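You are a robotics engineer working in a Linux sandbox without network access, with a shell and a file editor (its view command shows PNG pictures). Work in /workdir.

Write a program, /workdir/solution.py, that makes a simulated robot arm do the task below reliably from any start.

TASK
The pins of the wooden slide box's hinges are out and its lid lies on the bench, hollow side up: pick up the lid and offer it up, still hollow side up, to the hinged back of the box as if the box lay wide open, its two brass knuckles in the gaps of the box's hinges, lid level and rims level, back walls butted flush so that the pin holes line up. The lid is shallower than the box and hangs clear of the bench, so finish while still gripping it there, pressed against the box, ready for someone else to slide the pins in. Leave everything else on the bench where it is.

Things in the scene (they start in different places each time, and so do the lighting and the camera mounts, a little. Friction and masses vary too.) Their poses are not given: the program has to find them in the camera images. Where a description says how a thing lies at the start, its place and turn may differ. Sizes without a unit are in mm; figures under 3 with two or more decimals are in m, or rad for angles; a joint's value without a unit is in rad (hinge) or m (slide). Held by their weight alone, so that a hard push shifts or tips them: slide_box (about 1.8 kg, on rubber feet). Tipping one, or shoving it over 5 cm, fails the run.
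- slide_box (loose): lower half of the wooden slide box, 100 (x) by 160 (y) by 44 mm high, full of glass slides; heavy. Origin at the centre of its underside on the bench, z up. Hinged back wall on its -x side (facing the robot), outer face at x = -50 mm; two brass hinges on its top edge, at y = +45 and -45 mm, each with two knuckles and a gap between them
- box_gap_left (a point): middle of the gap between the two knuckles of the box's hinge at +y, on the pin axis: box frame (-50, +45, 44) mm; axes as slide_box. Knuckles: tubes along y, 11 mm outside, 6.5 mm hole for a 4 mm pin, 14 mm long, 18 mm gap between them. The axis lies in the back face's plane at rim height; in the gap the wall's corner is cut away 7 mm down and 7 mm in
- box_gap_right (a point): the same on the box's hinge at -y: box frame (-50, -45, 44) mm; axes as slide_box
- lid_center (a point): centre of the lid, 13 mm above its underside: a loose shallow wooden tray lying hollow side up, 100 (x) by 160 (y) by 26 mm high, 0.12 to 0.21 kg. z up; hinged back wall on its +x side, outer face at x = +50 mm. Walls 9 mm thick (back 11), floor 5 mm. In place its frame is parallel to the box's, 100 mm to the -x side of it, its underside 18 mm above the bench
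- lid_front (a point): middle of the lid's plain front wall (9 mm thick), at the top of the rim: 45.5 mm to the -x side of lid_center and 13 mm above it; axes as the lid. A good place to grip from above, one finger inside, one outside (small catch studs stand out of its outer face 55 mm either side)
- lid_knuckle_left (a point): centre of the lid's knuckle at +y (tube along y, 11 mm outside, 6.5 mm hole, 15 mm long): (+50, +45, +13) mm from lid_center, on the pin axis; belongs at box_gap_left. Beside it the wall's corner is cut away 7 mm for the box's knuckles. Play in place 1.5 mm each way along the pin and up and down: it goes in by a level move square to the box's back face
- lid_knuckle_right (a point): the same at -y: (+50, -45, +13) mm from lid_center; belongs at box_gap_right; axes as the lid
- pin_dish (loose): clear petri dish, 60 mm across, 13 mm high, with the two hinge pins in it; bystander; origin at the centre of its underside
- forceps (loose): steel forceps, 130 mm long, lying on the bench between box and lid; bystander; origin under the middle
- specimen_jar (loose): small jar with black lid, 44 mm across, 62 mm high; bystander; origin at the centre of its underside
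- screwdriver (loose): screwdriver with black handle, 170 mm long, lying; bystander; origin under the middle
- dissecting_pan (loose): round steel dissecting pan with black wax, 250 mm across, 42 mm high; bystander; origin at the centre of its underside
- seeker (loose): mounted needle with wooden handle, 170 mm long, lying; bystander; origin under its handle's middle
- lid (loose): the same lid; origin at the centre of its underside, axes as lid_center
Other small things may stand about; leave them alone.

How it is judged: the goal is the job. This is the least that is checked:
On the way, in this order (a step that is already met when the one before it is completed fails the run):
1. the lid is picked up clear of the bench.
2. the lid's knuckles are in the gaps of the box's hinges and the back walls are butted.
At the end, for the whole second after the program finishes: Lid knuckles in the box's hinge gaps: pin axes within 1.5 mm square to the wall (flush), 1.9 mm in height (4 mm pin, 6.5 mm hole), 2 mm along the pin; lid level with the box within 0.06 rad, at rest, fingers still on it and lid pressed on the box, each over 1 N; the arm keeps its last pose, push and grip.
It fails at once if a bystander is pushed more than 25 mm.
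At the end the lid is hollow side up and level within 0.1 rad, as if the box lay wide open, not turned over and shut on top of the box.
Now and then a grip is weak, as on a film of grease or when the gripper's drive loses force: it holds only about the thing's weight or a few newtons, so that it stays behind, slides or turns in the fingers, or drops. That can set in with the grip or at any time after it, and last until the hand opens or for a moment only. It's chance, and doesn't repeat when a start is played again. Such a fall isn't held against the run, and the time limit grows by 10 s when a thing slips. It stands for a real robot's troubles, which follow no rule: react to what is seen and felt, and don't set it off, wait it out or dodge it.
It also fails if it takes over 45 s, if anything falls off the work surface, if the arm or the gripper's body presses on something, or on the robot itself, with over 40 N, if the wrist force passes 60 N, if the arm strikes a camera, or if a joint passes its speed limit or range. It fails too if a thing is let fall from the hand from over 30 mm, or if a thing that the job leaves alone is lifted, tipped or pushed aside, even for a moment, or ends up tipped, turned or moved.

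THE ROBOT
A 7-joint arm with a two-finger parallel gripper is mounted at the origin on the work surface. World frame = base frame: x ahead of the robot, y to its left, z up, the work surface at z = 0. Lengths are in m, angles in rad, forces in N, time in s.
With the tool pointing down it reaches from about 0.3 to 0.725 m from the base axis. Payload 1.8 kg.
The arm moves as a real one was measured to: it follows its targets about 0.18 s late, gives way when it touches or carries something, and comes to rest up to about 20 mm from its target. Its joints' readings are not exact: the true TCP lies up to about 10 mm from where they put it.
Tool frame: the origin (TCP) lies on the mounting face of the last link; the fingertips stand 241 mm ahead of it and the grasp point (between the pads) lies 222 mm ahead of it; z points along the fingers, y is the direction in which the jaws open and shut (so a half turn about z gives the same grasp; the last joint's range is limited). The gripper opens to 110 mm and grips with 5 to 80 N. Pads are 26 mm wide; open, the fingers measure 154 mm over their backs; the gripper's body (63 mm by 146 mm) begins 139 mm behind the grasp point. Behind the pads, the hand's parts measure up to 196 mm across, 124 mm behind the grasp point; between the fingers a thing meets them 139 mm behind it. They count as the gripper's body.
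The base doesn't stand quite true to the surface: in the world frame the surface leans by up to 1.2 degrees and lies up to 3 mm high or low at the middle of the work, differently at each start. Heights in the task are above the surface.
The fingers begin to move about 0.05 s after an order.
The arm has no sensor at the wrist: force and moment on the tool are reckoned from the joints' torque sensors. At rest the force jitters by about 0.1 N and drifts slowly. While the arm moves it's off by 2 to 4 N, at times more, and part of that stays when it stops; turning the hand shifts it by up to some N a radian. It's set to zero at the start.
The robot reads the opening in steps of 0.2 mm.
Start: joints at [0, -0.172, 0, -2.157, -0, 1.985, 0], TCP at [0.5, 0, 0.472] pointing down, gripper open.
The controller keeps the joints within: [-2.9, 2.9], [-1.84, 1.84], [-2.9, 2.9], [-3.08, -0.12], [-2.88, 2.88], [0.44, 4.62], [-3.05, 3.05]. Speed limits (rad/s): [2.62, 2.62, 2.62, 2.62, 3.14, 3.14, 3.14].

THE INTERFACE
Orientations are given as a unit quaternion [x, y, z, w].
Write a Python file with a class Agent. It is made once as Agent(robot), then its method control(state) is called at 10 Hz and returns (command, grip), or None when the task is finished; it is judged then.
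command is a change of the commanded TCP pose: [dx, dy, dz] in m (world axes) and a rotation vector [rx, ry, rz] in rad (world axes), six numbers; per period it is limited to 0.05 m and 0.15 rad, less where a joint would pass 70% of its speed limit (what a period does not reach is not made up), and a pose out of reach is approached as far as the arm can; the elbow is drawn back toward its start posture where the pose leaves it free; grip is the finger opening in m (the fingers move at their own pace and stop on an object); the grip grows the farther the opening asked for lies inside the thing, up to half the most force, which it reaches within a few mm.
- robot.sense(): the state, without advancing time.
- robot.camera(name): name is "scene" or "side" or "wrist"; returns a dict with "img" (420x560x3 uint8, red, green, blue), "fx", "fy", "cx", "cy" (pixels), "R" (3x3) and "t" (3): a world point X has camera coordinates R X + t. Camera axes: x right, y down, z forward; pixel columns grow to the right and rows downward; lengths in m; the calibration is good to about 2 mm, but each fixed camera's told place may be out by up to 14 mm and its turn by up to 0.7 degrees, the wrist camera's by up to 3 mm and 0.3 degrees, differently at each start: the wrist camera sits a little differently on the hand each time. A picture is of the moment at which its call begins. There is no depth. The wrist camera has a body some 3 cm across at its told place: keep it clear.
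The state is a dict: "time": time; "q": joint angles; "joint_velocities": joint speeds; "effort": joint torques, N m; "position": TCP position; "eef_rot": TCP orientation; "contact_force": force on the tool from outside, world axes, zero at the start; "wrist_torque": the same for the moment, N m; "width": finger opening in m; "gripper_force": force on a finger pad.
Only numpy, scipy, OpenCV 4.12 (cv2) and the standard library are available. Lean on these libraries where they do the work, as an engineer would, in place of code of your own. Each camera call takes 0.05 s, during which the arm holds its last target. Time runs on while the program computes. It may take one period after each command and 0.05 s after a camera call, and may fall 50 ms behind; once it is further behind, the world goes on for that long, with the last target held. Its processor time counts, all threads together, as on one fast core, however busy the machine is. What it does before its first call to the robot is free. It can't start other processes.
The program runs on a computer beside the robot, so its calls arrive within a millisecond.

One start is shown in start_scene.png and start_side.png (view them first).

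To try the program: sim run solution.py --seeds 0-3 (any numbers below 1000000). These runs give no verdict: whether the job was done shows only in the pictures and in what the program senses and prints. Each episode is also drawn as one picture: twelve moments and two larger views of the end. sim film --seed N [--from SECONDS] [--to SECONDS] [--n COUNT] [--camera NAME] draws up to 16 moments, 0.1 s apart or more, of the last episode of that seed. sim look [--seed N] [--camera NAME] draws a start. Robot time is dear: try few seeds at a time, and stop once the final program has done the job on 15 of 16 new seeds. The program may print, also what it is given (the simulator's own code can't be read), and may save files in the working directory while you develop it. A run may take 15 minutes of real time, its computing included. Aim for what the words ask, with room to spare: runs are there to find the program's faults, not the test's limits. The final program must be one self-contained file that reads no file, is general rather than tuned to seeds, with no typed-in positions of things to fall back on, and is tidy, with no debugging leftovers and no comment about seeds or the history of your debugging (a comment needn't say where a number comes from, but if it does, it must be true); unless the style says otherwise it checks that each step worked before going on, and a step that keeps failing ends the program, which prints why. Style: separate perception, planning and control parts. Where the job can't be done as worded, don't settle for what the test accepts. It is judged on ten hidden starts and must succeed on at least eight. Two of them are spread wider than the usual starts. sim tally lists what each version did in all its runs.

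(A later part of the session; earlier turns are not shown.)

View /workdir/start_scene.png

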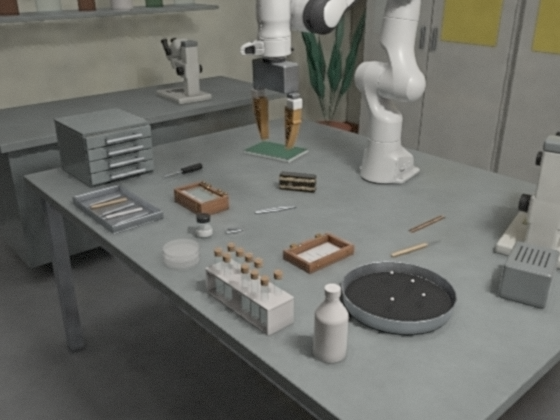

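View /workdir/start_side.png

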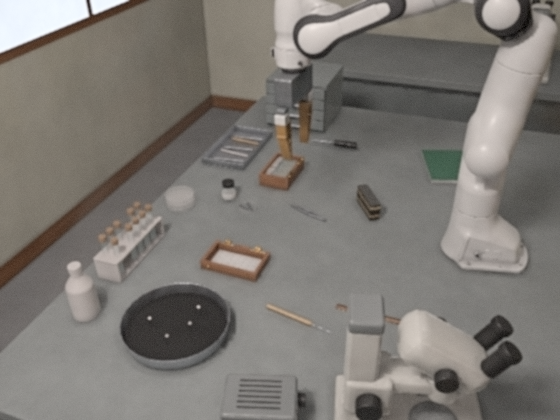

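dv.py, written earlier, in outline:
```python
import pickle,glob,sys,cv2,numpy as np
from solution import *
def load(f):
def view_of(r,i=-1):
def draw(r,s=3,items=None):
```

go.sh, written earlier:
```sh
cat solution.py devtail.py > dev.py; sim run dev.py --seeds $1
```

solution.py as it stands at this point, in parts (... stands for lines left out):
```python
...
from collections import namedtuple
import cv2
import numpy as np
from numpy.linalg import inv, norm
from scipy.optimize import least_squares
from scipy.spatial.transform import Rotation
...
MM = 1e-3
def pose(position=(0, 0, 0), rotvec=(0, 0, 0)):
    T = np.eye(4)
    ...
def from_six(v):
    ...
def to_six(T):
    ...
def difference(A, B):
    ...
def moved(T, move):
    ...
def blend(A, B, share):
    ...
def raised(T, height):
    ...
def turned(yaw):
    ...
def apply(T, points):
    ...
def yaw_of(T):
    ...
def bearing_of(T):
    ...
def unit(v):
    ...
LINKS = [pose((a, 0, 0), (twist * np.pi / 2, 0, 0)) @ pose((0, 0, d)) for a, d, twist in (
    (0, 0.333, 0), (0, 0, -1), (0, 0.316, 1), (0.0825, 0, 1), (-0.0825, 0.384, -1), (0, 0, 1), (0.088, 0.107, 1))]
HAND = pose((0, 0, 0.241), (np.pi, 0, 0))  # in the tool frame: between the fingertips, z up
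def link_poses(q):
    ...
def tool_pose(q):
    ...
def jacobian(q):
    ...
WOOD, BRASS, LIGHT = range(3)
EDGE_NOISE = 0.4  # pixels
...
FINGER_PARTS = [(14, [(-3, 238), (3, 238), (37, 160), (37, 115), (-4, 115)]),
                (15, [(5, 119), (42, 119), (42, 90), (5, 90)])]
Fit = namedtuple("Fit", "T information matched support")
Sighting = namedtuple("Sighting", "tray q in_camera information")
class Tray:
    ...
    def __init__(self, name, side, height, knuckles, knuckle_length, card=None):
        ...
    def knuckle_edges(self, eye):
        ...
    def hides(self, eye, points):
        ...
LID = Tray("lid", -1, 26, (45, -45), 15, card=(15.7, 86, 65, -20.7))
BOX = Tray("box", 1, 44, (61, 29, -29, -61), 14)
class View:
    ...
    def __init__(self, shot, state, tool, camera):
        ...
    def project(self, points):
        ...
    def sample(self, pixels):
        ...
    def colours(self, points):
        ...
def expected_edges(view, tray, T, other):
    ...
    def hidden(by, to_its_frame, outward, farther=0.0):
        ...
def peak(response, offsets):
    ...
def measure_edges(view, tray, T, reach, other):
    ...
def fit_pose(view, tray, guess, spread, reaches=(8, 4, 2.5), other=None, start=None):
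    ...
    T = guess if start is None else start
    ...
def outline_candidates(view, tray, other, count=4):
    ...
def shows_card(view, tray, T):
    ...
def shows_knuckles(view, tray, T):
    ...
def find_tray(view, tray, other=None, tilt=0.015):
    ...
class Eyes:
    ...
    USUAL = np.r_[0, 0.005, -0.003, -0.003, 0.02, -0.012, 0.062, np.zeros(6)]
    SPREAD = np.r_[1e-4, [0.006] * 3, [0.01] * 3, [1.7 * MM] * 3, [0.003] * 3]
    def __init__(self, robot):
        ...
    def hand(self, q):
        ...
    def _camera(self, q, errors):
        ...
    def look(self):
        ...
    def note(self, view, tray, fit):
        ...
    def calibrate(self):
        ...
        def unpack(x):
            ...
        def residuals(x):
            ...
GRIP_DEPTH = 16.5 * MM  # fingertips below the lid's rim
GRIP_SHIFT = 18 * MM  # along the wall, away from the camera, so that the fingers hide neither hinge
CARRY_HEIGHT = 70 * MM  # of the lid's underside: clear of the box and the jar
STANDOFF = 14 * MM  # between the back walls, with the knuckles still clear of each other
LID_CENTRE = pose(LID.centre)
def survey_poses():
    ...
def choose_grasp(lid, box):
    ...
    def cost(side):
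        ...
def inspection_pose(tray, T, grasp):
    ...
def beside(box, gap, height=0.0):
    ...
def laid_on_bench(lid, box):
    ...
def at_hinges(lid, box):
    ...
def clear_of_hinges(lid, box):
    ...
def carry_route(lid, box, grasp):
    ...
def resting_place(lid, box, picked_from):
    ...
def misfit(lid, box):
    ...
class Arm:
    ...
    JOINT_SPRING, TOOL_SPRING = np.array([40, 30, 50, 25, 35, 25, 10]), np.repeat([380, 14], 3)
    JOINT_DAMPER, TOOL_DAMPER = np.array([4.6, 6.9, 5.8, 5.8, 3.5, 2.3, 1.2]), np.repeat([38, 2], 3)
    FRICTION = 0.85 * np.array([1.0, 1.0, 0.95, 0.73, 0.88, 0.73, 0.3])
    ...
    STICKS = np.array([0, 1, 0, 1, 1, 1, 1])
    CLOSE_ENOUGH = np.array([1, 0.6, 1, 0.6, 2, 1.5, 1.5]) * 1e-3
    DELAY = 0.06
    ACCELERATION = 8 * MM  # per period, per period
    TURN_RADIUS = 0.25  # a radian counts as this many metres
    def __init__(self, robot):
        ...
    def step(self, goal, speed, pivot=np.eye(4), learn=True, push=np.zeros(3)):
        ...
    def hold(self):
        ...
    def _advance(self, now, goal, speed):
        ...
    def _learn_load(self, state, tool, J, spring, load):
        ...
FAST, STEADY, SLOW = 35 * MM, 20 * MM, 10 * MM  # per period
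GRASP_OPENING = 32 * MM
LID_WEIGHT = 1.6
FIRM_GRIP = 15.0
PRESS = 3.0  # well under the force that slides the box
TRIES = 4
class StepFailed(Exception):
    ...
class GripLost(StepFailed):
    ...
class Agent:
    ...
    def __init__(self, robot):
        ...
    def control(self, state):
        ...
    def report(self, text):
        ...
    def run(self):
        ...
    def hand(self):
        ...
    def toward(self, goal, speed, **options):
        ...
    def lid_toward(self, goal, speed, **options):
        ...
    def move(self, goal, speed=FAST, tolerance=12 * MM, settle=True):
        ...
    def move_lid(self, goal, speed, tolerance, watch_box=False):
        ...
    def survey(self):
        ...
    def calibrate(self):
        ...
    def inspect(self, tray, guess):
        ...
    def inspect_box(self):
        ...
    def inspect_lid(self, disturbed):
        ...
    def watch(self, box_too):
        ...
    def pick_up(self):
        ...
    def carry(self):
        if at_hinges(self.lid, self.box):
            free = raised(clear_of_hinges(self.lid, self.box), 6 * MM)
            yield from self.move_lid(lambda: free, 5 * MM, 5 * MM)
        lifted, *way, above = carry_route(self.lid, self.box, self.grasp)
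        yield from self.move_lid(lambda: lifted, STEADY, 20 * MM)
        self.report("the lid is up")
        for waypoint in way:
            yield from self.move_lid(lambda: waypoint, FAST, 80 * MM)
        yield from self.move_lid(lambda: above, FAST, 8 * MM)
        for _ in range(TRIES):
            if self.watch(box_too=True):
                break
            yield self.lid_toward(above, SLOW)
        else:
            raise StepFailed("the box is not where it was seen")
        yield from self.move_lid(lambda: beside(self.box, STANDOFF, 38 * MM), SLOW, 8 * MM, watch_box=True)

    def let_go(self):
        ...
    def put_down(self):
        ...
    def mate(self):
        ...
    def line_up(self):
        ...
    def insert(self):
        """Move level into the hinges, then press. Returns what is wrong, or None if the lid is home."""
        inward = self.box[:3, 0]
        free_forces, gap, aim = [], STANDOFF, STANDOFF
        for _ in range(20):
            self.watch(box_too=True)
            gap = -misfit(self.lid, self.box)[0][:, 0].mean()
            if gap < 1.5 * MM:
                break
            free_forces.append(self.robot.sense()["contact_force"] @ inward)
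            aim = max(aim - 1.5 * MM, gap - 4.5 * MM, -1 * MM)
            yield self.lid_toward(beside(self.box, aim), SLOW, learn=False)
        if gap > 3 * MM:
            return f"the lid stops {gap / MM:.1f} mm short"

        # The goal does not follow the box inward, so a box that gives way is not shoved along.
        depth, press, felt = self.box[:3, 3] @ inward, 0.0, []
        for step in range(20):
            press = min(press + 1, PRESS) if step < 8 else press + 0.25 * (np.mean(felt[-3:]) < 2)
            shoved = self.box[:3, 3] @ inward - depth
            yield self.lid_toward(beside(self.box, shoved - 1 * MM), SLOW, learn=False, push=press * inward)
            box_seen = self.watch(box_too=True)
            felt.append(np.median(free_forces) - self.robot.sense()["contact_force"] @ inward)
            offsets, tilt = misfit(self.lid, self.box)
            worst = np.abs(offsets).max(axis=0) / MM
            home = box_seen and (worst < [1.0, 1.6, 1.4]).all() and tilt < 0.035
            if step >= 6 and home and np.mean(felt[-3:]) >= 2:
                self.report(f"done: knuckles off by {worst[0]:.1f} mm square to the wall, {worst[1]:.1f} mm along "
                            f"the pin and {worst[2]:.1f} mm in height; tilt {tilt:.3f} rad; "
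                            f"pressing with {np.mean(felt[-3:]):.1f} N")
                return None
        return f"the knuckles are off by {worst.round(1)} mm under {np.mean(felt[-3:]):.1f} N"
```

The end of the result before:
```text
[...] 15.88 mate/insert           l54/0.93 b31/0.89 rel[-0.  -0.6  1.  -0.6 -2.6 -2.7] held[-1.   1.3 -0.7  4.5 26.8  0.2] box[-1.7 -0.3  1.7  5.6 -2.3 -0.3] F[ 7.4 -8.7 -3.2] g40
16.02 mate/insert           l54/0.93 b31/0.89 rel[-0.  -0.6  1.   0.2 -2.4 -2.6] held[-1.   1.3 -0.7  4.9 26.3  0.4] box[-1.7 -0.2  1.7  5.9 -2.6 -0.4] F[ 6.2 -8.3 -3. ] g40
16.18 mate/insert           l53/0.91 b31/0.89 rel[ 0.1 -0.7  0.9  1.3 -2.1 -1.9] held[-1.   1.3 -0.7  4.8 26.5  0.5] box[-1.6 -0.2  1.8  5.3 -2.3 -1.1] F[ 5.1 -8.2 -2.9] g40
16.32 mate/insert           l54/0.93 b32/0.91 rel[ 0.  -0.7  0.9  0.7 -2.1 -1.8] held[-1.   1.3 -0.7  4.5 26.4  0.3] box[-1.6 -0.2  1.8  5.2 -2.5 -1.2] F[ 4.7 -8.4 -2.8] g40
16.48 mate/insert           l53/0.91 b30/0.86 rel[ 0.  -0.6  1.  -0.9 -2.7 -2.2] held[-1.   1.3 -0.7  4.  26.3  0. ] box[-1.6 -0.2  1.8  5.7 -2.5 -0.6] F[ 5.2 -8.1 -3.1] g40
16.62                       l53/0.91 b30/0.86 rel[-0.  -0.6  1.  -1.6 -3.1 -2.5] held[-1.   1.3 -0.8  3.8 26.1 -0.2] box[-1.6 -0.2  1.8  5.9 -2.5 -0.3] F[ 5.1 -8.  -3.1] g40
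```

```bash
cd /workdir; python3 - <<'E'
s=open('solution.py').read()
s=s.replace('''        self.report("the lid is up")
''','''        self.held_at_first = self.held  # the lid has now settled in the pads under its weight
        self.report("the lid is up")
''')
old=s[s.index("        free_forces, gap, aim = []"):s.index("        if gap > 3 * MM:")]
s=s.replace(old,'''        free_forces, gap, aim = [], STANDOFF, STANDOFF
        for _ in range(22):
            self.watch(box_too=True)
            offset = misfit(self.lid, self.box)[0].mean(axis=0)
            advancing, gap = gap + offset[0] > 0.3 * MM, -offset[0]
            if gap < 1.5 * MM:
                break
            free_forces.append(self.robot.sense()["contact_force"] @ inward)
            aim = max(aim - 1.3 * MM, gap - 4.5 * MM, -1 * MM)
            goal = beside(self.box, aim) @ pose(-0.6 * offset * [0, 1, 1])
            # A blocked lid must not be taken for a heavier load.
            yield self.lid_toward(goal, SLOW, learn=gap > 12 * MM or (advancing and gap > 3 * MM))
''')
open('solution.py','w').write(s)
E
sh go.sh 1-4; for i in -4 -3 -2 -1; do echo; python3 dv.py $i | grep -A40 -m1 insert | cut -c1-190; done
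```

View /workdir/pics/film_7_0.png

```text
seed 1: ran (19.59 s, 0.24 s of it while the program computed)
  peaks (forces smoothed over 0.04 s; joint_speed as a share of its limit): {'wrist_N': 4.41, 'joint_speed': 0.42}
  printed:
      9.1 s: the lid is up
     18.3 s: done: knuckles off by 0.4 mm square to the wall, 0.4 mm along the pin and 0.4 mm in height; tilt 0.003 rad; pressing with 3.3 N
    file d/r_1799219290778687273.pk cal [ 0.   3.3 -2.4 -1.2 19.3 -9.  61.5  0.1 -0.1 -0.2  0.2  0.2 -0. ]
seed 2: ran (17.59 s, 0.19 s of it while the program computed)
  peaks (forces smoothed over 0.04 s; joint_speed as a share of its limit): {'wrist_N': 4.35, 'joint_speed': 0.55}
  printed:
      8.8 s: the lid is up
     16.3 s: done: knuckles off by 0.1 mm square to the wall, 0.7 mm along the pin and 0.2 mm in height; tilt 0.003 rad; pressing with 5.1 N
    file d/r_1799219290873902297.pk cal [ -0.    3.5  -4.   -2.1  24.7 -11.8  60.8  -0.4  -0.5  -0.4   0.6  -0.7  -0.2]
seed 3: ran (18.02 s, 0.22 s of it while the program computed)
  peaks (forces smoothed over 0.04 s; joint_speed as a share of its limit): {'wrist_N': 3.76, 'joint_speed': 0.42}
  printed:
      8.3 s: the lid is up
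     16.7 s: done: knuckles off by 1.0 mm square to the wall, 0.2 mm along the pin and 0.4 mm in height; tilt 0.004 rad; pressing with 3.0 N
    file d/r_1799219290774819278.pk cal [  0.    2.1  -2.8  -1.2  20.8 -12.5  59.9   0.1  -0.   -0.5   0.    0.   -0.2]
seed 4: ran (19.46 s, 0.21 s of it while the program computed)
  peaks (forces smoothed over 0.04 s; joint_speed as a share of its limit): {'wrist_N': 4.1, 'joint_speed': 0.6}
  printed:
      8.6 s: the lid is up
     18.2 s: done: knuckles off by 0.2 mm square to the wall, 0.4 mm along the pin and 0.2 mm in height; tilt 0.003 rad; pressing with 3.0 N
    file d/r_1799219290876524844.pk cal [ -0.    2.5  -3.   -2.1  20.6 -12.4  62.2  -0.3  -0.2  -0.3   0.5  -0.1   0.1]
seed 1 drawn, picture: /workdir/pics/film_11_1.png
seed 2 drawn, picture: /workdir/pics/film_11_2.png
seed 3 drawn, picture: /workdir/pics/film_11_3.png
seed 4 drawn, picture: /workdir/pics/film_11_4.png
4 run

13.32 mate/insert           l43/0.74 b23/0.68 rel[-14.4  -0.3  -0.5  -2.6   4.   -0.8] held[ 0.1  1.6 -1.3 -1.9 21.4 -1.4] box[-0.9  0.   0.7  7.1 -2.9 -0.6] F[-1.3 -2.1 -5.2] g40
13.52 mate/insert           l43/0.74 b25/0.74 rel[-14.5  -0.2  -0.   -0.5   2.3   0.2] held[ 0.1  1.6 -1.3 -1.8 21.1 -1.4] box[-0.7  0.   0.4  6.9 -2.5 -0.9] F[-0.9 -1.8 -5.1] g40
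13.67 mate/insert           l44/0.76 b24/0.71 rel[-14.   -0.1   0.3  -1.4   0.7  -0.5] held[ 0.   1.6 -1.3 -1.6 20.2 -1.3] box[-0.7  0.1  0.4  8.  -2.8  0.2] F[ 0.2 -1.6 -4.7] g40
13.82 mate/insert           l45/0.78 b22/0.65 rel[-12.7   0.2   1.2  -2.5  -1.9   0.5] held[ 0.   1.6 -1.3 -1.9 19.7 -1.4] box[-0.7  0.1  0.4  8.5 -2.6  0.3] F[-1.1 -2.5 -3.3] g40
13.97 mate/insert           l45/0.78 b25/0.74 rel[-10.9   0.4   1.4  -2.1  -3.4   2.3] held[ 0.   1.6 -1.3 -2.2 19.3 -1.3] box[-1.   0.   0.7  7.5 -3.1 -0.5] F[-0.8 -2.4 -3.5] g40
14.12 mate/insert           l43/0.74 b27/0.73 rel[-9.5  0.1  1.4 -2.  -3.   1.9] held[ 0.   1.6 -1.3 -2.2 20.3 -1.2] box[-0.8  0.1  0.4  7.4 -2.8 -0.2] F[-1.3 -1.5 -4.7] g40
14.27 mate/insert           l44/0.76 b27/0.73 rel[-8.  -0.3  0.6 -3.8 -1.2  0.7] held[ 0.1  1.6 -1.3 -2.3 20.8 -1.2] box[-0.8  0.1  0.5  9.  -3.7  1.1] F[-1.2 -2.6 -4.9] g40
14.42 mate/insert           l45/0.78 b26/0.68 rel[-6.6 -0.3 -0.  -1.7 -1.4  2. ] held[ 0.1  1.6 -1.3 -2.2 21.  -1.1] box[-0.8  0.   0.5  7.4 -3.2 -0.2] F[ 0.1 -5.  -5. ] g40
14.57 mate/insert           l44/0.76 b29/0.76 rel[-5.2 -0.1 -0.2 -0.1 -1.7  1.6] held[ 0.1  1.6 -1.4 -1.9 21.3 -1.2] box[-0.8  0.   0.4  7.1 -3.  -0.4] F[-2.5 -2.8 -4.6] g40
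14.72 mate/insert           l44/0.76 b31/0.82 rel[-3.8  0.1  0.  -2.  -1.2  0.6] held[ 0.1  1.6 -1.4 -2.2 21.3 -1.4] box[-0.8  0.1  0.4  8.9 -3.6  1.2] F[-3.4 -1.9 -5. ] g40
14.87 mate/insert           l44/0.76 b27/0.77 rel[-2.3  0.5  0.1 -1.2 -0.4  1.8] held[ 0.1  1.6 -1.4 -2.2 21.9 -1.5] box[-1.  -0.1  0.8  8.1 -4.   0.7] F[-1.6 -3.3 -4.7] g40
15.02 mate/insert           l42/0.72 b24/0.69 rel[-0.9  0.6 -0.2 -2.4  1.3  1.6] held[ 0.1  1.6 -1.6 -4.1 23.3 -2.1] box[-1.1 -0.1  1.   8.1 -4.3  0.4] F[-2.8 -3.5 -5.3] g40
15.17 mate/insert           l45/0.78 b28/0.80 rel[-0.4  0.  -0.1 -2.7  0.1  0.7] held[ 0.1  1.6 -1.5 -3.5 21.6 -1.7] box[-1.  -0.   0.8  9.3 -4.4  1.2] F[-1.5 -3.9 -4.9] g40
15.32 mate/insert           l45/0.78 b25/0.71 rel[ 1.1 -0.   0.  -0.1  3.1 -0.3] held[ 0.1  1.5 -1.7 -3.5 27.5 -2.7] box[-0.8 -0.1  0.7  7.6 -3.2 -0. ] F[-3.7 -2.8 -4. ] g40
15.47 mate/insert           l43/0.74 b24/0.69 rel[ 1.1 -0.1 -0.4  0.8  4.  -0.4] held[ 0.   1.5 -1.6 -3.7 27.1 -2.8] box[-0.9 -0.1  1.   7.2 -3.9 -0.4] F[-2.7 -4.  -4.9] g40
15.62 mate/insert           l46/0.79 b24/0.69 rel[ 1.2 -0.1 -0.5  1.4  4.3 -0.5] held[ 0.   1.5 -1.5 -3.4 27.5 -2.8] box[-0.9 -0.1  1.1  7.1 -4.1 -0.5] F[-3.7 -4.  -4.3] g40
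15.77 mate/insert           l43/0.74 b25/0.71 rel[ 1.2 -0.1 -0.5  1.3  5.  -0.3] held[ 0.   1.6 -1.5 -3.6 28.1 -2.7] box[-0.9 -0.1  1.2  7.2 -4.3 -0.7] F[-3.1 -4.  -4.3] g40
15.92 mate/insert           l44/0.76 b25/0.71 rel[ 1.1 -0.2 -0.4  0.8  4.5 -0.7] held[ 0.   1.6 -1.5 -3.6 27.7 -2.5] box[-0.8 -0.   1.   7.9 -4.3 -0.2] F[-3.2 -4.2 -3.9] g40
16.07 mate/insert           l45/0.78 b25/0.71 rel[ 1.1 -0.1 -0.5  1.8  3.5 -0.3] held[ 0.   1.6 -1.5 -3.1 27.  -2.4] box[-0.9 -0.1  1.1  7.5 -4.4 -0.6] F[-3.3 -4.5 -4. ] g40
16.22 mate/insert           l46/0.79 b25/0.71 rel[ 1.1 -0.2 -0.4  2.3  4.4 -0.3] held[ 0.1  1.6 -1.5 -2.7 28.  -2.2] box[-0.8 -0.   1.   7.8 -4.4 -0.6] F[-3.5 -4.5 -3.7] g40
16.37 mate/insert           l46/0.79 b26/0.74 rel[ 1.1 -0.2 -0.4  1.8  4.9 -0.2] held[ 0.1  1.6 -1.5 -3.2 28.5 -2. ] box[-0.8 -0.   0.9  7.8 -4.4 -0.5] F[-3.5 -4.5 -3.6] g40
16.52 mate/insert           l44/0.76 b26/0.74 rel[ 1.  -0.2 -0.4  1.9  4.4 -0.8] held[ 0.1  1.6 -1.5 -3.4 28.2 -1.9] box[-0.8 -0.   0.9  7.5 -4.3  0.1] F[-3.9 -4.4 -3.4] g40
16.67                       l43/0.74 b26/0.74 rel[ 1.  -0.2 -0.3  2.3  3.  -0.6] held[ 0.   1.6 -1.5 -3.1 27.1 -1.7] box[-0.7 -0.   0.8  7.6 -4.5 -0.1] F[-4.5 -4.2 -3.8] g40

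15.49 mate/insert           l51/0.86 b26/0.76 rel[-14.4  -0.1   0.4  -1.2   2.1  -0.4] held[ 1.8  0.3 -0.5  5.4 22.4 -0.7] box[ 1.4  1.  -1.1 -0.5  2.1 -3.2] F[-5.7  1.8 -2.1] g40
15.69 mate/insert           l47/0.80 b24/0.71 rel[-14.3  -0.    0.2  -1.2   1.4  -0.3] held[ 1.8  0.2 -0.5  5.5 22.1 -0.6] box[ 1.3  1.  -0.9  0.6  1.8 -2.5] F[-6.3  1.9 -2.8] g40
15.84 mate/insert           l47/0.80 b26/0.76 rel[-14.    0.4   0.3   0.3   1.2   1.1] held[ 1.8  0.2 -0.5  6.1 22.4 -0.4] box[ 1.3  1.  -0.9 -0.1  1.9 -3.1] F[-7.2  2.4 -3.4] g40
15.99 mate/insert           l50/0.85 b27/0.79 rel[-12.8   0.7   0.9  -0.8  -0.3   2.1] held[ 1.8  0.2 -0.4  5.5 22.2 -0.8] box[ 1.3  0.9 -0.9  0.1  2.  -3. ] F[-8.3  2.5 -2.4] g40
16.14 mate/insert           l50/0.85 b25/0.74 rel[-11.3   0.6   1.3  -1.7  -1.2   2.2] held[ 1.8  0.2 -0.4  6.  22.  -0.7] box[ 1.3  0.9 -0.9  0.9  1.5 -2. ] F[-7.2  0.8 -1.7] g40
16.29 mate/insert           l50/0.85 b24/0.71 rel[-9.5  0.4  0.8 -0.  -1.3  4.4] held[ 1.8  0.2 -0.5  6.9 22.2 -0.4] box[ 1.1  0.9 -0.7 -0.1  1.4 -3.3] F[-6.9  3.1 -1.4] g40
16.44 mate/insert           l50/0.85 b26/0.76 rel[-8.   0.1  0.1  0.6 -2.1  5. ] held[ 1.8  0.2 -0.5  6.4 22.  -0.6] box[ 1.1  0.9 -0.7 -1.   1.9 -3.9] F[-6.8  2.3 -1.2] g40
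16.59 mate/insert           l50/0.85 b27/0.75 rel[-6.8 -0.2 -0.1 -0.3 -2.5  2.6] held[ 1.7  0.2 -0.4  6.9 21.6 -0.5] box[ 1.3  1.  -1.   0.2  2.  -2.7] F[-6.5  3.1 -1.1] g40
16.74 mate/insert           l49/0.83 b28/0.76 rel[-5.3 -0.2  0.3 -0.5 -5.1  0.9] held[ 1.7  0.2 -0.4  7.1 20.5 -0.6] box[ 1.4  1.  -1.1  0.4  2.6 -2.4] F[-7.4  3.  -0.6] g40
16.89 mate/insert           l47/0.80 b27/0.71 rel[-3.7  0.3  0.6 -1.1 -4.3  0. ] held[ 1.7  0.2 -0.5  6.8 20.8 -0.7] box[ 1.3  1.  -1.1  1.   2.1 -1.7] F[-6.6  2.5 -1.9] g40
17.04 mate/insert           l51/0.86 b29/0.83 rel[-1.9  0.9  0.2  1.5 -3.   0.9] held[ 1.8  0.2 -0.5  6.6 20.9 -0.8] box[ 1.2  0.9 -0.8 -0.7  1.6 -2.9] F[-6.7  2.4 -0.8] g40
17.19 mate/insert           l48/0.81 b28/0.80 rel[-0.4  0.9  0.1  2.1 -3.4  1.4] held[ 1.8  0.1 -0.6  7.1 20.9 -1.3] box[ 1.2  1.  -1.  -0.2  2.6 -3.4] F[-6.   4.6 -1.3] g40
17.34 mate/insert           l48/0.81 b28/0.80 rel[-0.4  0.5 -0.4  2.6 -1.4  0.5] held[ 1.8  0.1 -0.6  7.5 20.5 -1.2] box[ 1.3  1.  -0.9  0.   2.2 -3.4] F[-6.6  3.4 -2.1] g40
17.49 mate/insert           l47/0.80 b29/0.83 rel[-0.3  0.4 -0.4  1.6  0.2 -0.3] held[ 1.7  0.2 -0.5  7.6 20.5 -0.9] box[ 1.4  1.  -0.9  0.8  2.4 -2.7] F[-7.5  3.3 -1.4] g40
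17.64 mate/insert           l45/0.76 b30/0.86 rel[-0.3  0.4 -0.3  1.8  0.5 -0.8] held[ 1.7  0.1 -0.5  8.3 20.3 -0.7] box[ 1.5  0.9 -1.   0.8  2.4 -2.2] F[-8.9  3.4 -1.3] g40
17.79 mate/insert           l45/0.76 b26/0.74 rel[-0.3  0.4 -0.3  2.4  0.8 -0.7] held[ 1.7  0.2 -0.5  8.  20.9 -0.4] box[ 1.5  1.  -0.9  0.3  2.3 -2.3] F[-9.6  4.2 -1.2] g40
17.94 mate/insert           l46/0.78 b29/0.83 rel[-0.4  0.5 -0.3  1.1 -0.  -0.7] held[ 1.7  0.2 -0.5  7.4 19.9 -0.7] box[ 1.5  0.9 -0.9  0.5  2.4 -2.2] F[-9.9  4.3 -0.8] g40
18.09 mate/insert           l47/0.80 b30/0.86 rel[-0.4  0.5 -0.3  1.1 -0.6 -0.7] held[ 1.7  0.2 -0.5  8.  19.  -0.7] box[ 1.6  0.9 -1.   0.6  2.3 -2.3] F[-10.1   4.2  -0.9] g40
18.24                       l47/0.80 b30/0.86 rel[-0.4  0.4 -0.3  2.4 -1.6 -0.2] held[ 1.7  0.2 -0.5  7.9 18.9 -0.4] box[ 1.6  1.  -0.9 -0.2  3.  -2.8] F[-10.2   3.4  -0.7] g40

13.49 mate/insert           l49/0.84 b32/0.94 rel[-14.6  -0.7   0.2  -0.2   2.6  -1.1] held[-0.1  1.3 -1.7  4.4 32.8 -3. ] box[ 0.  -0.4  0.3  9.2 -0.8 -7.4] F[-3.6 -3.6 -1.6] g40
13.69 mate/insert           l49/0.84 b32/0.94 rel[-14.4  -0.6   0.5  -0.6   1.4  -1.1] held[-0.1  1.3 -1.7  4.3 32.6 -3. ] box[ 0.1 -0.4  0.2  9.2 -1.2 -7.2] F[-2.2 -2.4 -2.5] g40
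13.84 mate/insert           l48/0.83 b29/0.85 rel[-14.1  -0.7   0.6  -1.4   0.4  -1.4] held[-0.1  1.3 -1.7  3.6 32.2 -3.2] box[ 0.1 -0.4  0.2  9.2 -1.3 -7.1] F[-1.2 -2.9 -3.1] g40
13.99 mate/insert           l51/0.88 b31/0.91 rel[-13.6  -0.8   0.8   0.5   0.3   0.6] held[-0.1  1.3 -1.6  5.1 33.  -2.6] box[ 0.1 -0.4  0.2  8.8 -0.9 -7. ] F[-2.5 -2.  -4. ] g40
14.14 mate/insert           l49/0.84 b33/0.94 rel[-12.2  -0.7   1.1  -0.1  -0.5   1.9] held[-0.1  1.3 -1.7  4.  33.4 -2.9] box[ 0.  -0.4  0.3  8.7 -0.8 -7.2] F[-1.8 -1.7 -2.3] g40
14.29 mate/insert           l50/0.86 b33/0.89 rel[-10.4  -0.9   1.3  -0.4  -1.9   0.2] held[-0.1  1.3 -1.8  4.5 33.7 -2.6] box[ 0.1 -0.4  0.2  9.5 -0.6 -6.8] F[-3.2 -1.6 -3.3] g40
14.44 mate/insert           l49/0.84 b32/0.91 rel[-8.6 -0.8  0.8  0.2 -3.7  1.8] held[-0.1  1.3 -1.7  3.7 32.9 -3.1] box[ 0.1 -0.3  0.3  8.  -0.3 -7.9] F[-3.  -1.8 -2. ] g40
14.59 mate/insert           l49/0.84 b35/0.92 rel[-7.2 -0.3  0.3  0.7 -3.1  1. ] held[-0.1  1.2 -1.7  4.6 33.2 -2.7] box[ 0.2 -0.3  0.2  9.3 -0.3 -6.8] F[-2.8 -0.5 -1.3] g40
14.74 mate/insert           l50/0.86 b38/1.00 rel[-5.9  0.3 -0.1  0.6 -2.5 -0.7] held[-0.1  1.2 -1.6  3.8 32.8 -3.2] box[ 0.2 -0.3  0.1  9.7 -0.4 -6.3] F[-1.9 -1.8 -3.4] g40
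14.89 mate/insert           l51/0.88 b36/0.95 rel[-4.2  0.4 -0.1  1.1 -2.2 -1.4] held[-0.1  1.2 -1.7  3.6 32.7 -3.2] box[ 0.2 -0.4  0.1  9.6 -0.5 -5.7] F[-2.5 -2.3 -2.2] g40
15.04 mate/insert           l51/0.88 b33/0.94 rel[-2.7 -0.1 -0.   1.5 -0.8 -1.1] held[-0.1  1.2 -1.7  3.7 33.1 -3.1] box[ 0.2 -0.4  0.1  9.8 -0.5 -5.5] F[-4.2 -1.2 -2. ] g40
15.19 mate/insert           l50/0.86 b33/0.94 rel[-1.1 -0.7  0.4  0.2 -1.4  0.3] held[-0.1  1.3 -1.7  3.4 32.9 -3. ] box[ 0.2 -0.4  0.1  9.8 -0.7 -5.5] F[-5.1 -2.5 -1.6] g40
15.34 mate/insert           l50/0.86 b32/0.91 rel[-0.1 -1.   0.4 -1.6 -1.5  1.7] held[-0.1  1.2 -1.7  3.5 32.9 -3.2] box[ 0.1 -0.4  0.2  9.9 -1.  -5.8] F[-3.5 -1.1 -2.2] g40
15.49 mate/insert           l49/0.84 b32/0.91 rel[-0.1 -0.8  0.2 -1.6 -0.6  0.6] held[-0.1  1.2 -1.7  3.9 32.1 -3.3] box[ 0.3 -0.4  0.2 10.4 -1.2 -5.3] F[-4.8 -0.9 -0. ] g40
15.64 mate/insert           l50/0.86 b33/0.94 rel[-0.  -0.8  0.  -0.4  0.6  0.5] held[-0.1  1.3 -1.7  3.6 32.3 -2.9] box[ 0.3 -0.4  0.2 10.2 -1.1 -5.3] F[-6.6 -1.  -0.1] g40
15.79 mate/insert           l51/0.88 b34/0.97 rel[-0.  -0.7  0.1 -1.5  0.   1. ] held[-0.1  1.3 -1.7  3.7 32.3 -3. ] box[ 0.4 -0.3  0.2 10.8 -1.1 -5.6] F[-8.  -1.  -0.5] g40
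15.94 mate/insert           l50/0.86 b31/0.89 rel[-0.1 -0.7  0.   0.7 -3.   0.6] held[-0.2  1.2 -1.8  6.4 30.6 -3.2] box[ 0.4 -0.4  0.3 10.  -0.8 -4.4] F[-8.1 -0.4 -0.2] g40
16.09 mate/insert           l55/0.95 b34/0.97 rel[-0.1 -0.8  0.  -1.2 -0.2 -0.2] held[-0.1  1.3 -1.7  4.  32.2 -2.6] box[ 0.4 -0.4  0.3 10.5 -1.1 -5.4] F[-8.1 -1.   0.6] g40
16.24                       l50/0.86 b33/0.94 rel[-0.  -0.7  0.1 -2.5  1.5  1. ] held[-0.1  1.3 -1.8  3.7 32.4 -2.8] box[ 0.4 -0.3  0.3 10.9 -1.2 -5.5] F[-6.2 -1.8 -0.6] g40

15.36 mate/insert           l50/0.86 b25/0.74 rel[-13.7  -0.4   0.6  -2.3  -3.6   0.3] held[ 0.1 -0.3 -0.3  2.6 18.9 -0.3] box[-0.5  0.2  0.8  4.4 -1.6 -1.6] F[ 3.1  6.4 -1.8] g40
15.56 mate/insert           l56/0.97 b27/0.79 rel[-13.9  -0.2   0.4  -1.1  -2.9  -2.8] held[ 0.1 -0.3 -0.4  2.2 19.1 -0.3] box[-0.6  0.2  0.8  4.  -1.4 -0.7] F[ 3.2  6.5 -1.8] g40
15.71 mate/insert           l52/0.90 b27/0.79 rel[-13.7  -0.6   0.4   0.4  -2.4  -2.2] held[ 0.1 -0.3 -0.4  2.3 18.7 -0.3] box[-0.6  0.3  0.9  3.2 -1.8 -2.5] F[ 2.2  6.6 -1.1] g40
15.86 mate/insert           l54/0.93 b27/0.79 rel[-12.3  -0.8   0.7   0.7  -2.3  -2.4] held[ 0.1 -0.3 -0.4  2.3 19.6 -0.3] box[-0.5  0.3  0.9  3.7 -1.4 -1.7] F[ 1.   6.7 -0.2] g40
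16.01 mate/insert           l53/0.91 b27/0.77 rel[-10.4  -0.7   1.    0.9  -2.7  -4.1] held[ 0.1 -0.3 -0.4  2.2 20.6 -0.4] box[-0.6  0.2  0.8  3.6 -1.2 -0.1] F[ 1.5  7.9 -2.1] g40
16.16 mate/insert           l54/0.93 b31/0.84 rel[-8.7 -0.3  0.8 -0.5 -2.7 -2.5] held[ 0.1 -0.3 -0.4  1.5 20.8 -0.4] box[-0.6  0.2  0.8  4.3 -1.8 -0.6] F[-0.7  7.1 -1.8] g40
16.31 mate/insert           l55/0.95 b30/0.81 rel[-7.4 -0.1  0.2 -0.5 -2.5 -0.2] held[ 0.1 -0.3 -0.4  2.  20.6 -0.4] box[-0.6  0.2  0.9  4.4 -2.1 -1.2] F[-0.6  5.5 -3.1] g40
16.46 mate/insert           l50/0.86 b30/0.79 rel[-6.3 -0.  -0.3 -0.4 -2.7 -2.2] held[ 0.1 -0.3 -0.4  1.6 20.3 -0.4] box[-0.7  0.1  0.9  4.3 -1.2  0.8] F[ 0.4  6.9 -1.1] g40
16.61 mate/insert           l52/0.90 b32/0.84 rel[-5.  -0.2 -0.3  0.8 -2.1 -1.1] held[ 0.1 -0.3 -0.4  1.5 21.  -0.5] box[-0.7  0.2  0.9  3.9 -1.3 -0.7] F[ 1.6  9.2 -1.5] g40
16.76 mate/insert           l53/0.91 b30/0.79 rel[-3.8 -0.1  0.1  1.9 -2.2  0.4] held[ 0.1 -0.3 -0.4  1.8 20.  -0.4] box[-0.6  0.2  0.9  3.9 -1.6 -1.1] F[ 1.4  8.1 -2. ] g40
16.91 mate/insert           l53/0.91 b32/0.91 rel[-2.3 -0.1  0.5  2.  -3.4  0.3] held[ 0.1 -0.3 -0.4  2.7 19.9 -0.2] box[-0.6  0.1  0.9  4.5 -1.2 -0.7] F[ 0.1  6.  -2. ] g40
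17.06 mate/insert           l55/0.95 b31/0.89 rel[-0.9 -0.1  0.6  0.9 -4.8  0.7] held[ 0.1 -0.3 -0.4  3.  18.9 -0. ] box[-0.6  0.1  0.9  5.  -0.9 -0.5] F[-0.5  8.  -1.7] g40
17.21 mate/insert           l52/0.90 b30/0.86 rel[-0.2 -0.4  0.3 -1.1 -2.  -1.9] held[ 0.1 -0.4 -0.3  2.4 20.  -1. ] box[-0.5  0.1  0.8  5.3 -1.   0.1] F[-0.6  6.7 -0.9] g40
17.36 mate/insert           l50/0.86 b29/0.83 rel[ 0.  -0.3 -0.  -1.1  2.2 -3.3] held[ 0.1 -0.4 -0.3  2.2 21.3 -1.5] box[-0.5  0.1  0.9  5.2 -1.   0.3] F[-1.8  7.7 -1. ] g40
17.51 mate/insert           l52/0.90 b30/0.86 rel[ 0.1 -0.3 -0.1  0.4  2.5 -2.9] held[ 0.1 -0.4 -0.3  2.7 20.8 -1.5] box[-0.5  0.1  1.   4.7 -1.2  0.4] F[-1.7  8.3 -0.6] g40
17.66 mate/insert           l56/0.97 b31/0.89 rel[-0.1 -0.3 -0.2  1.1 -1.8 -1.4] held[-0.  -0.4 -0.4  3.2 16.9 -1.5] box[-0.4  0.1  1.   3.8 -1.5 -0.5] F[-2.1  9.1 -0.7] g40
17.81 mate/insert           l52/0.90 b29/0.83 rel[-0.1 -0.3 -0.2  0.9 -3.5 -1.1] held[-0.  -0.5 -0.4  3.4 15.7 -1.8] box[-0.4  0.2  1.   3.4 -1.7 -0.6] F[-1.6  9.3 -1. ] g40
17.96 mate/insert           l54/0.93 b31/0.89 rel[ 0.  -0.4 -0.2  0.9 -0.7 -1. ] held[-0.  -0.5 -0.5  4.1 17.5 -2. ] box[-0.4  0.2  1.   3.8 -1.9 -1.3] F[-1.9  8.8 -1.3] g40
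18.11                       l54/0.93 b30/0.86 rel[ 0.1 -0.4 -0.2  0.6  3.  -1.1] held[ 0.  -0.5 -0.6  4.  19.  -1.8] box[-0.4  0.2  1.1  3.7 -1.7 -1.4] F[-1.5  8.4 -1.1] g40
```

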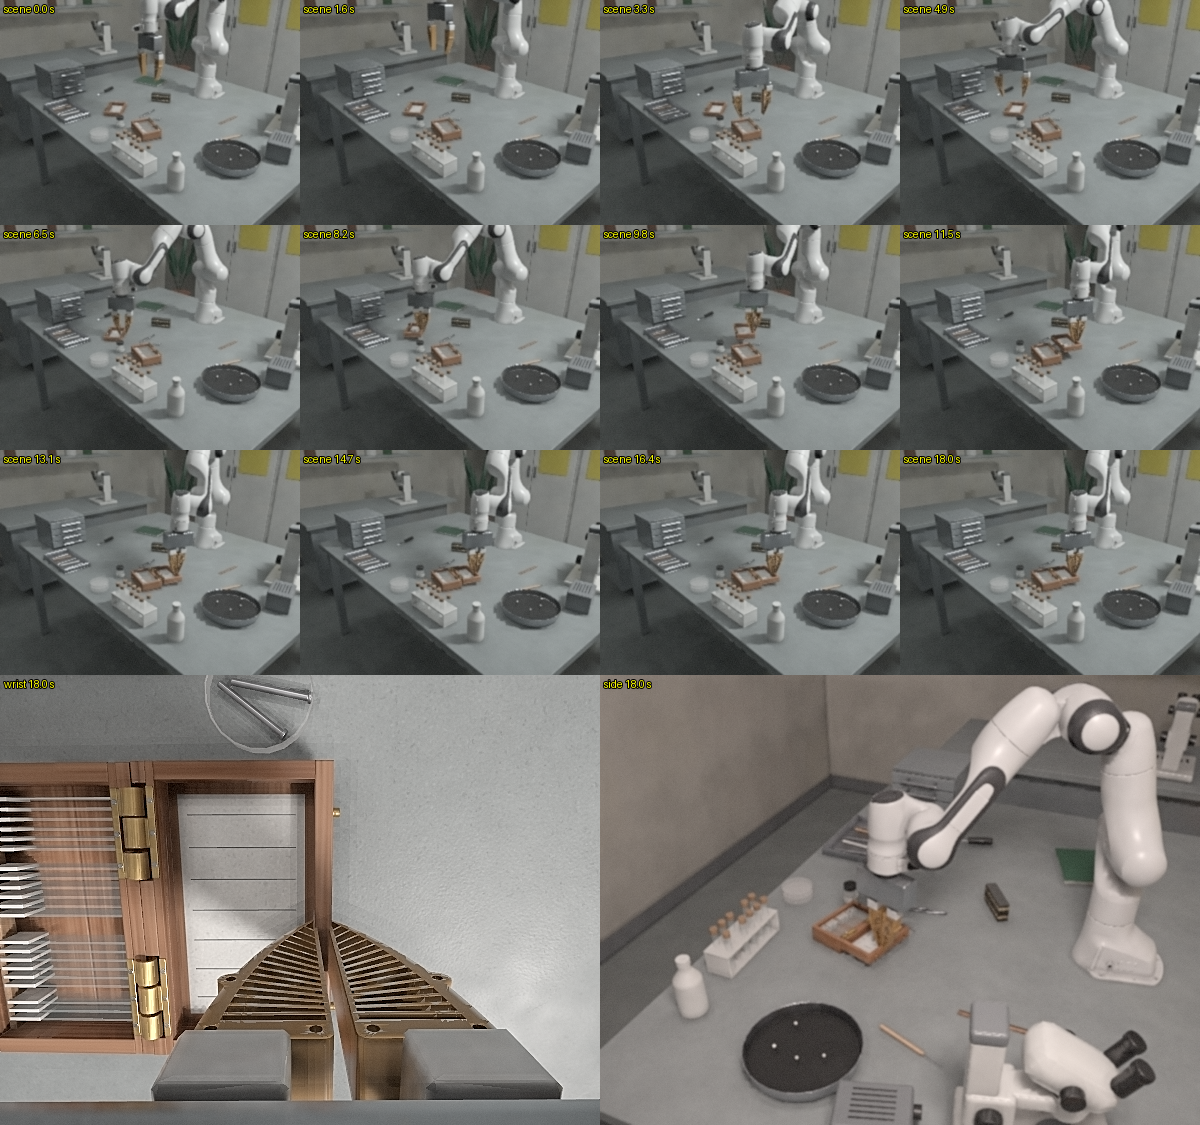

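```bash
cd /workdir; cat > e.py <<'E'
from dv import *
F=sorted(glob.glob('d/r_*')); o=[]
for i in sys.argv[1:]:
    R=[r for r in load(F[int(i)]) if r['shots']]; r=R[-1]; d=draw(r,4); left=(inv(view_of(r).hand)@r['box'])[1,3]>0
    o.append(d[150:1550,:600] if left and 0 else d[150:1550,100:700] if left else d[150:1550,1640:2240])
cv2.imwrite('z.png',np.hstack(o))
E
python3 e.py -4 -3 -1
```

View /workdir/z.png

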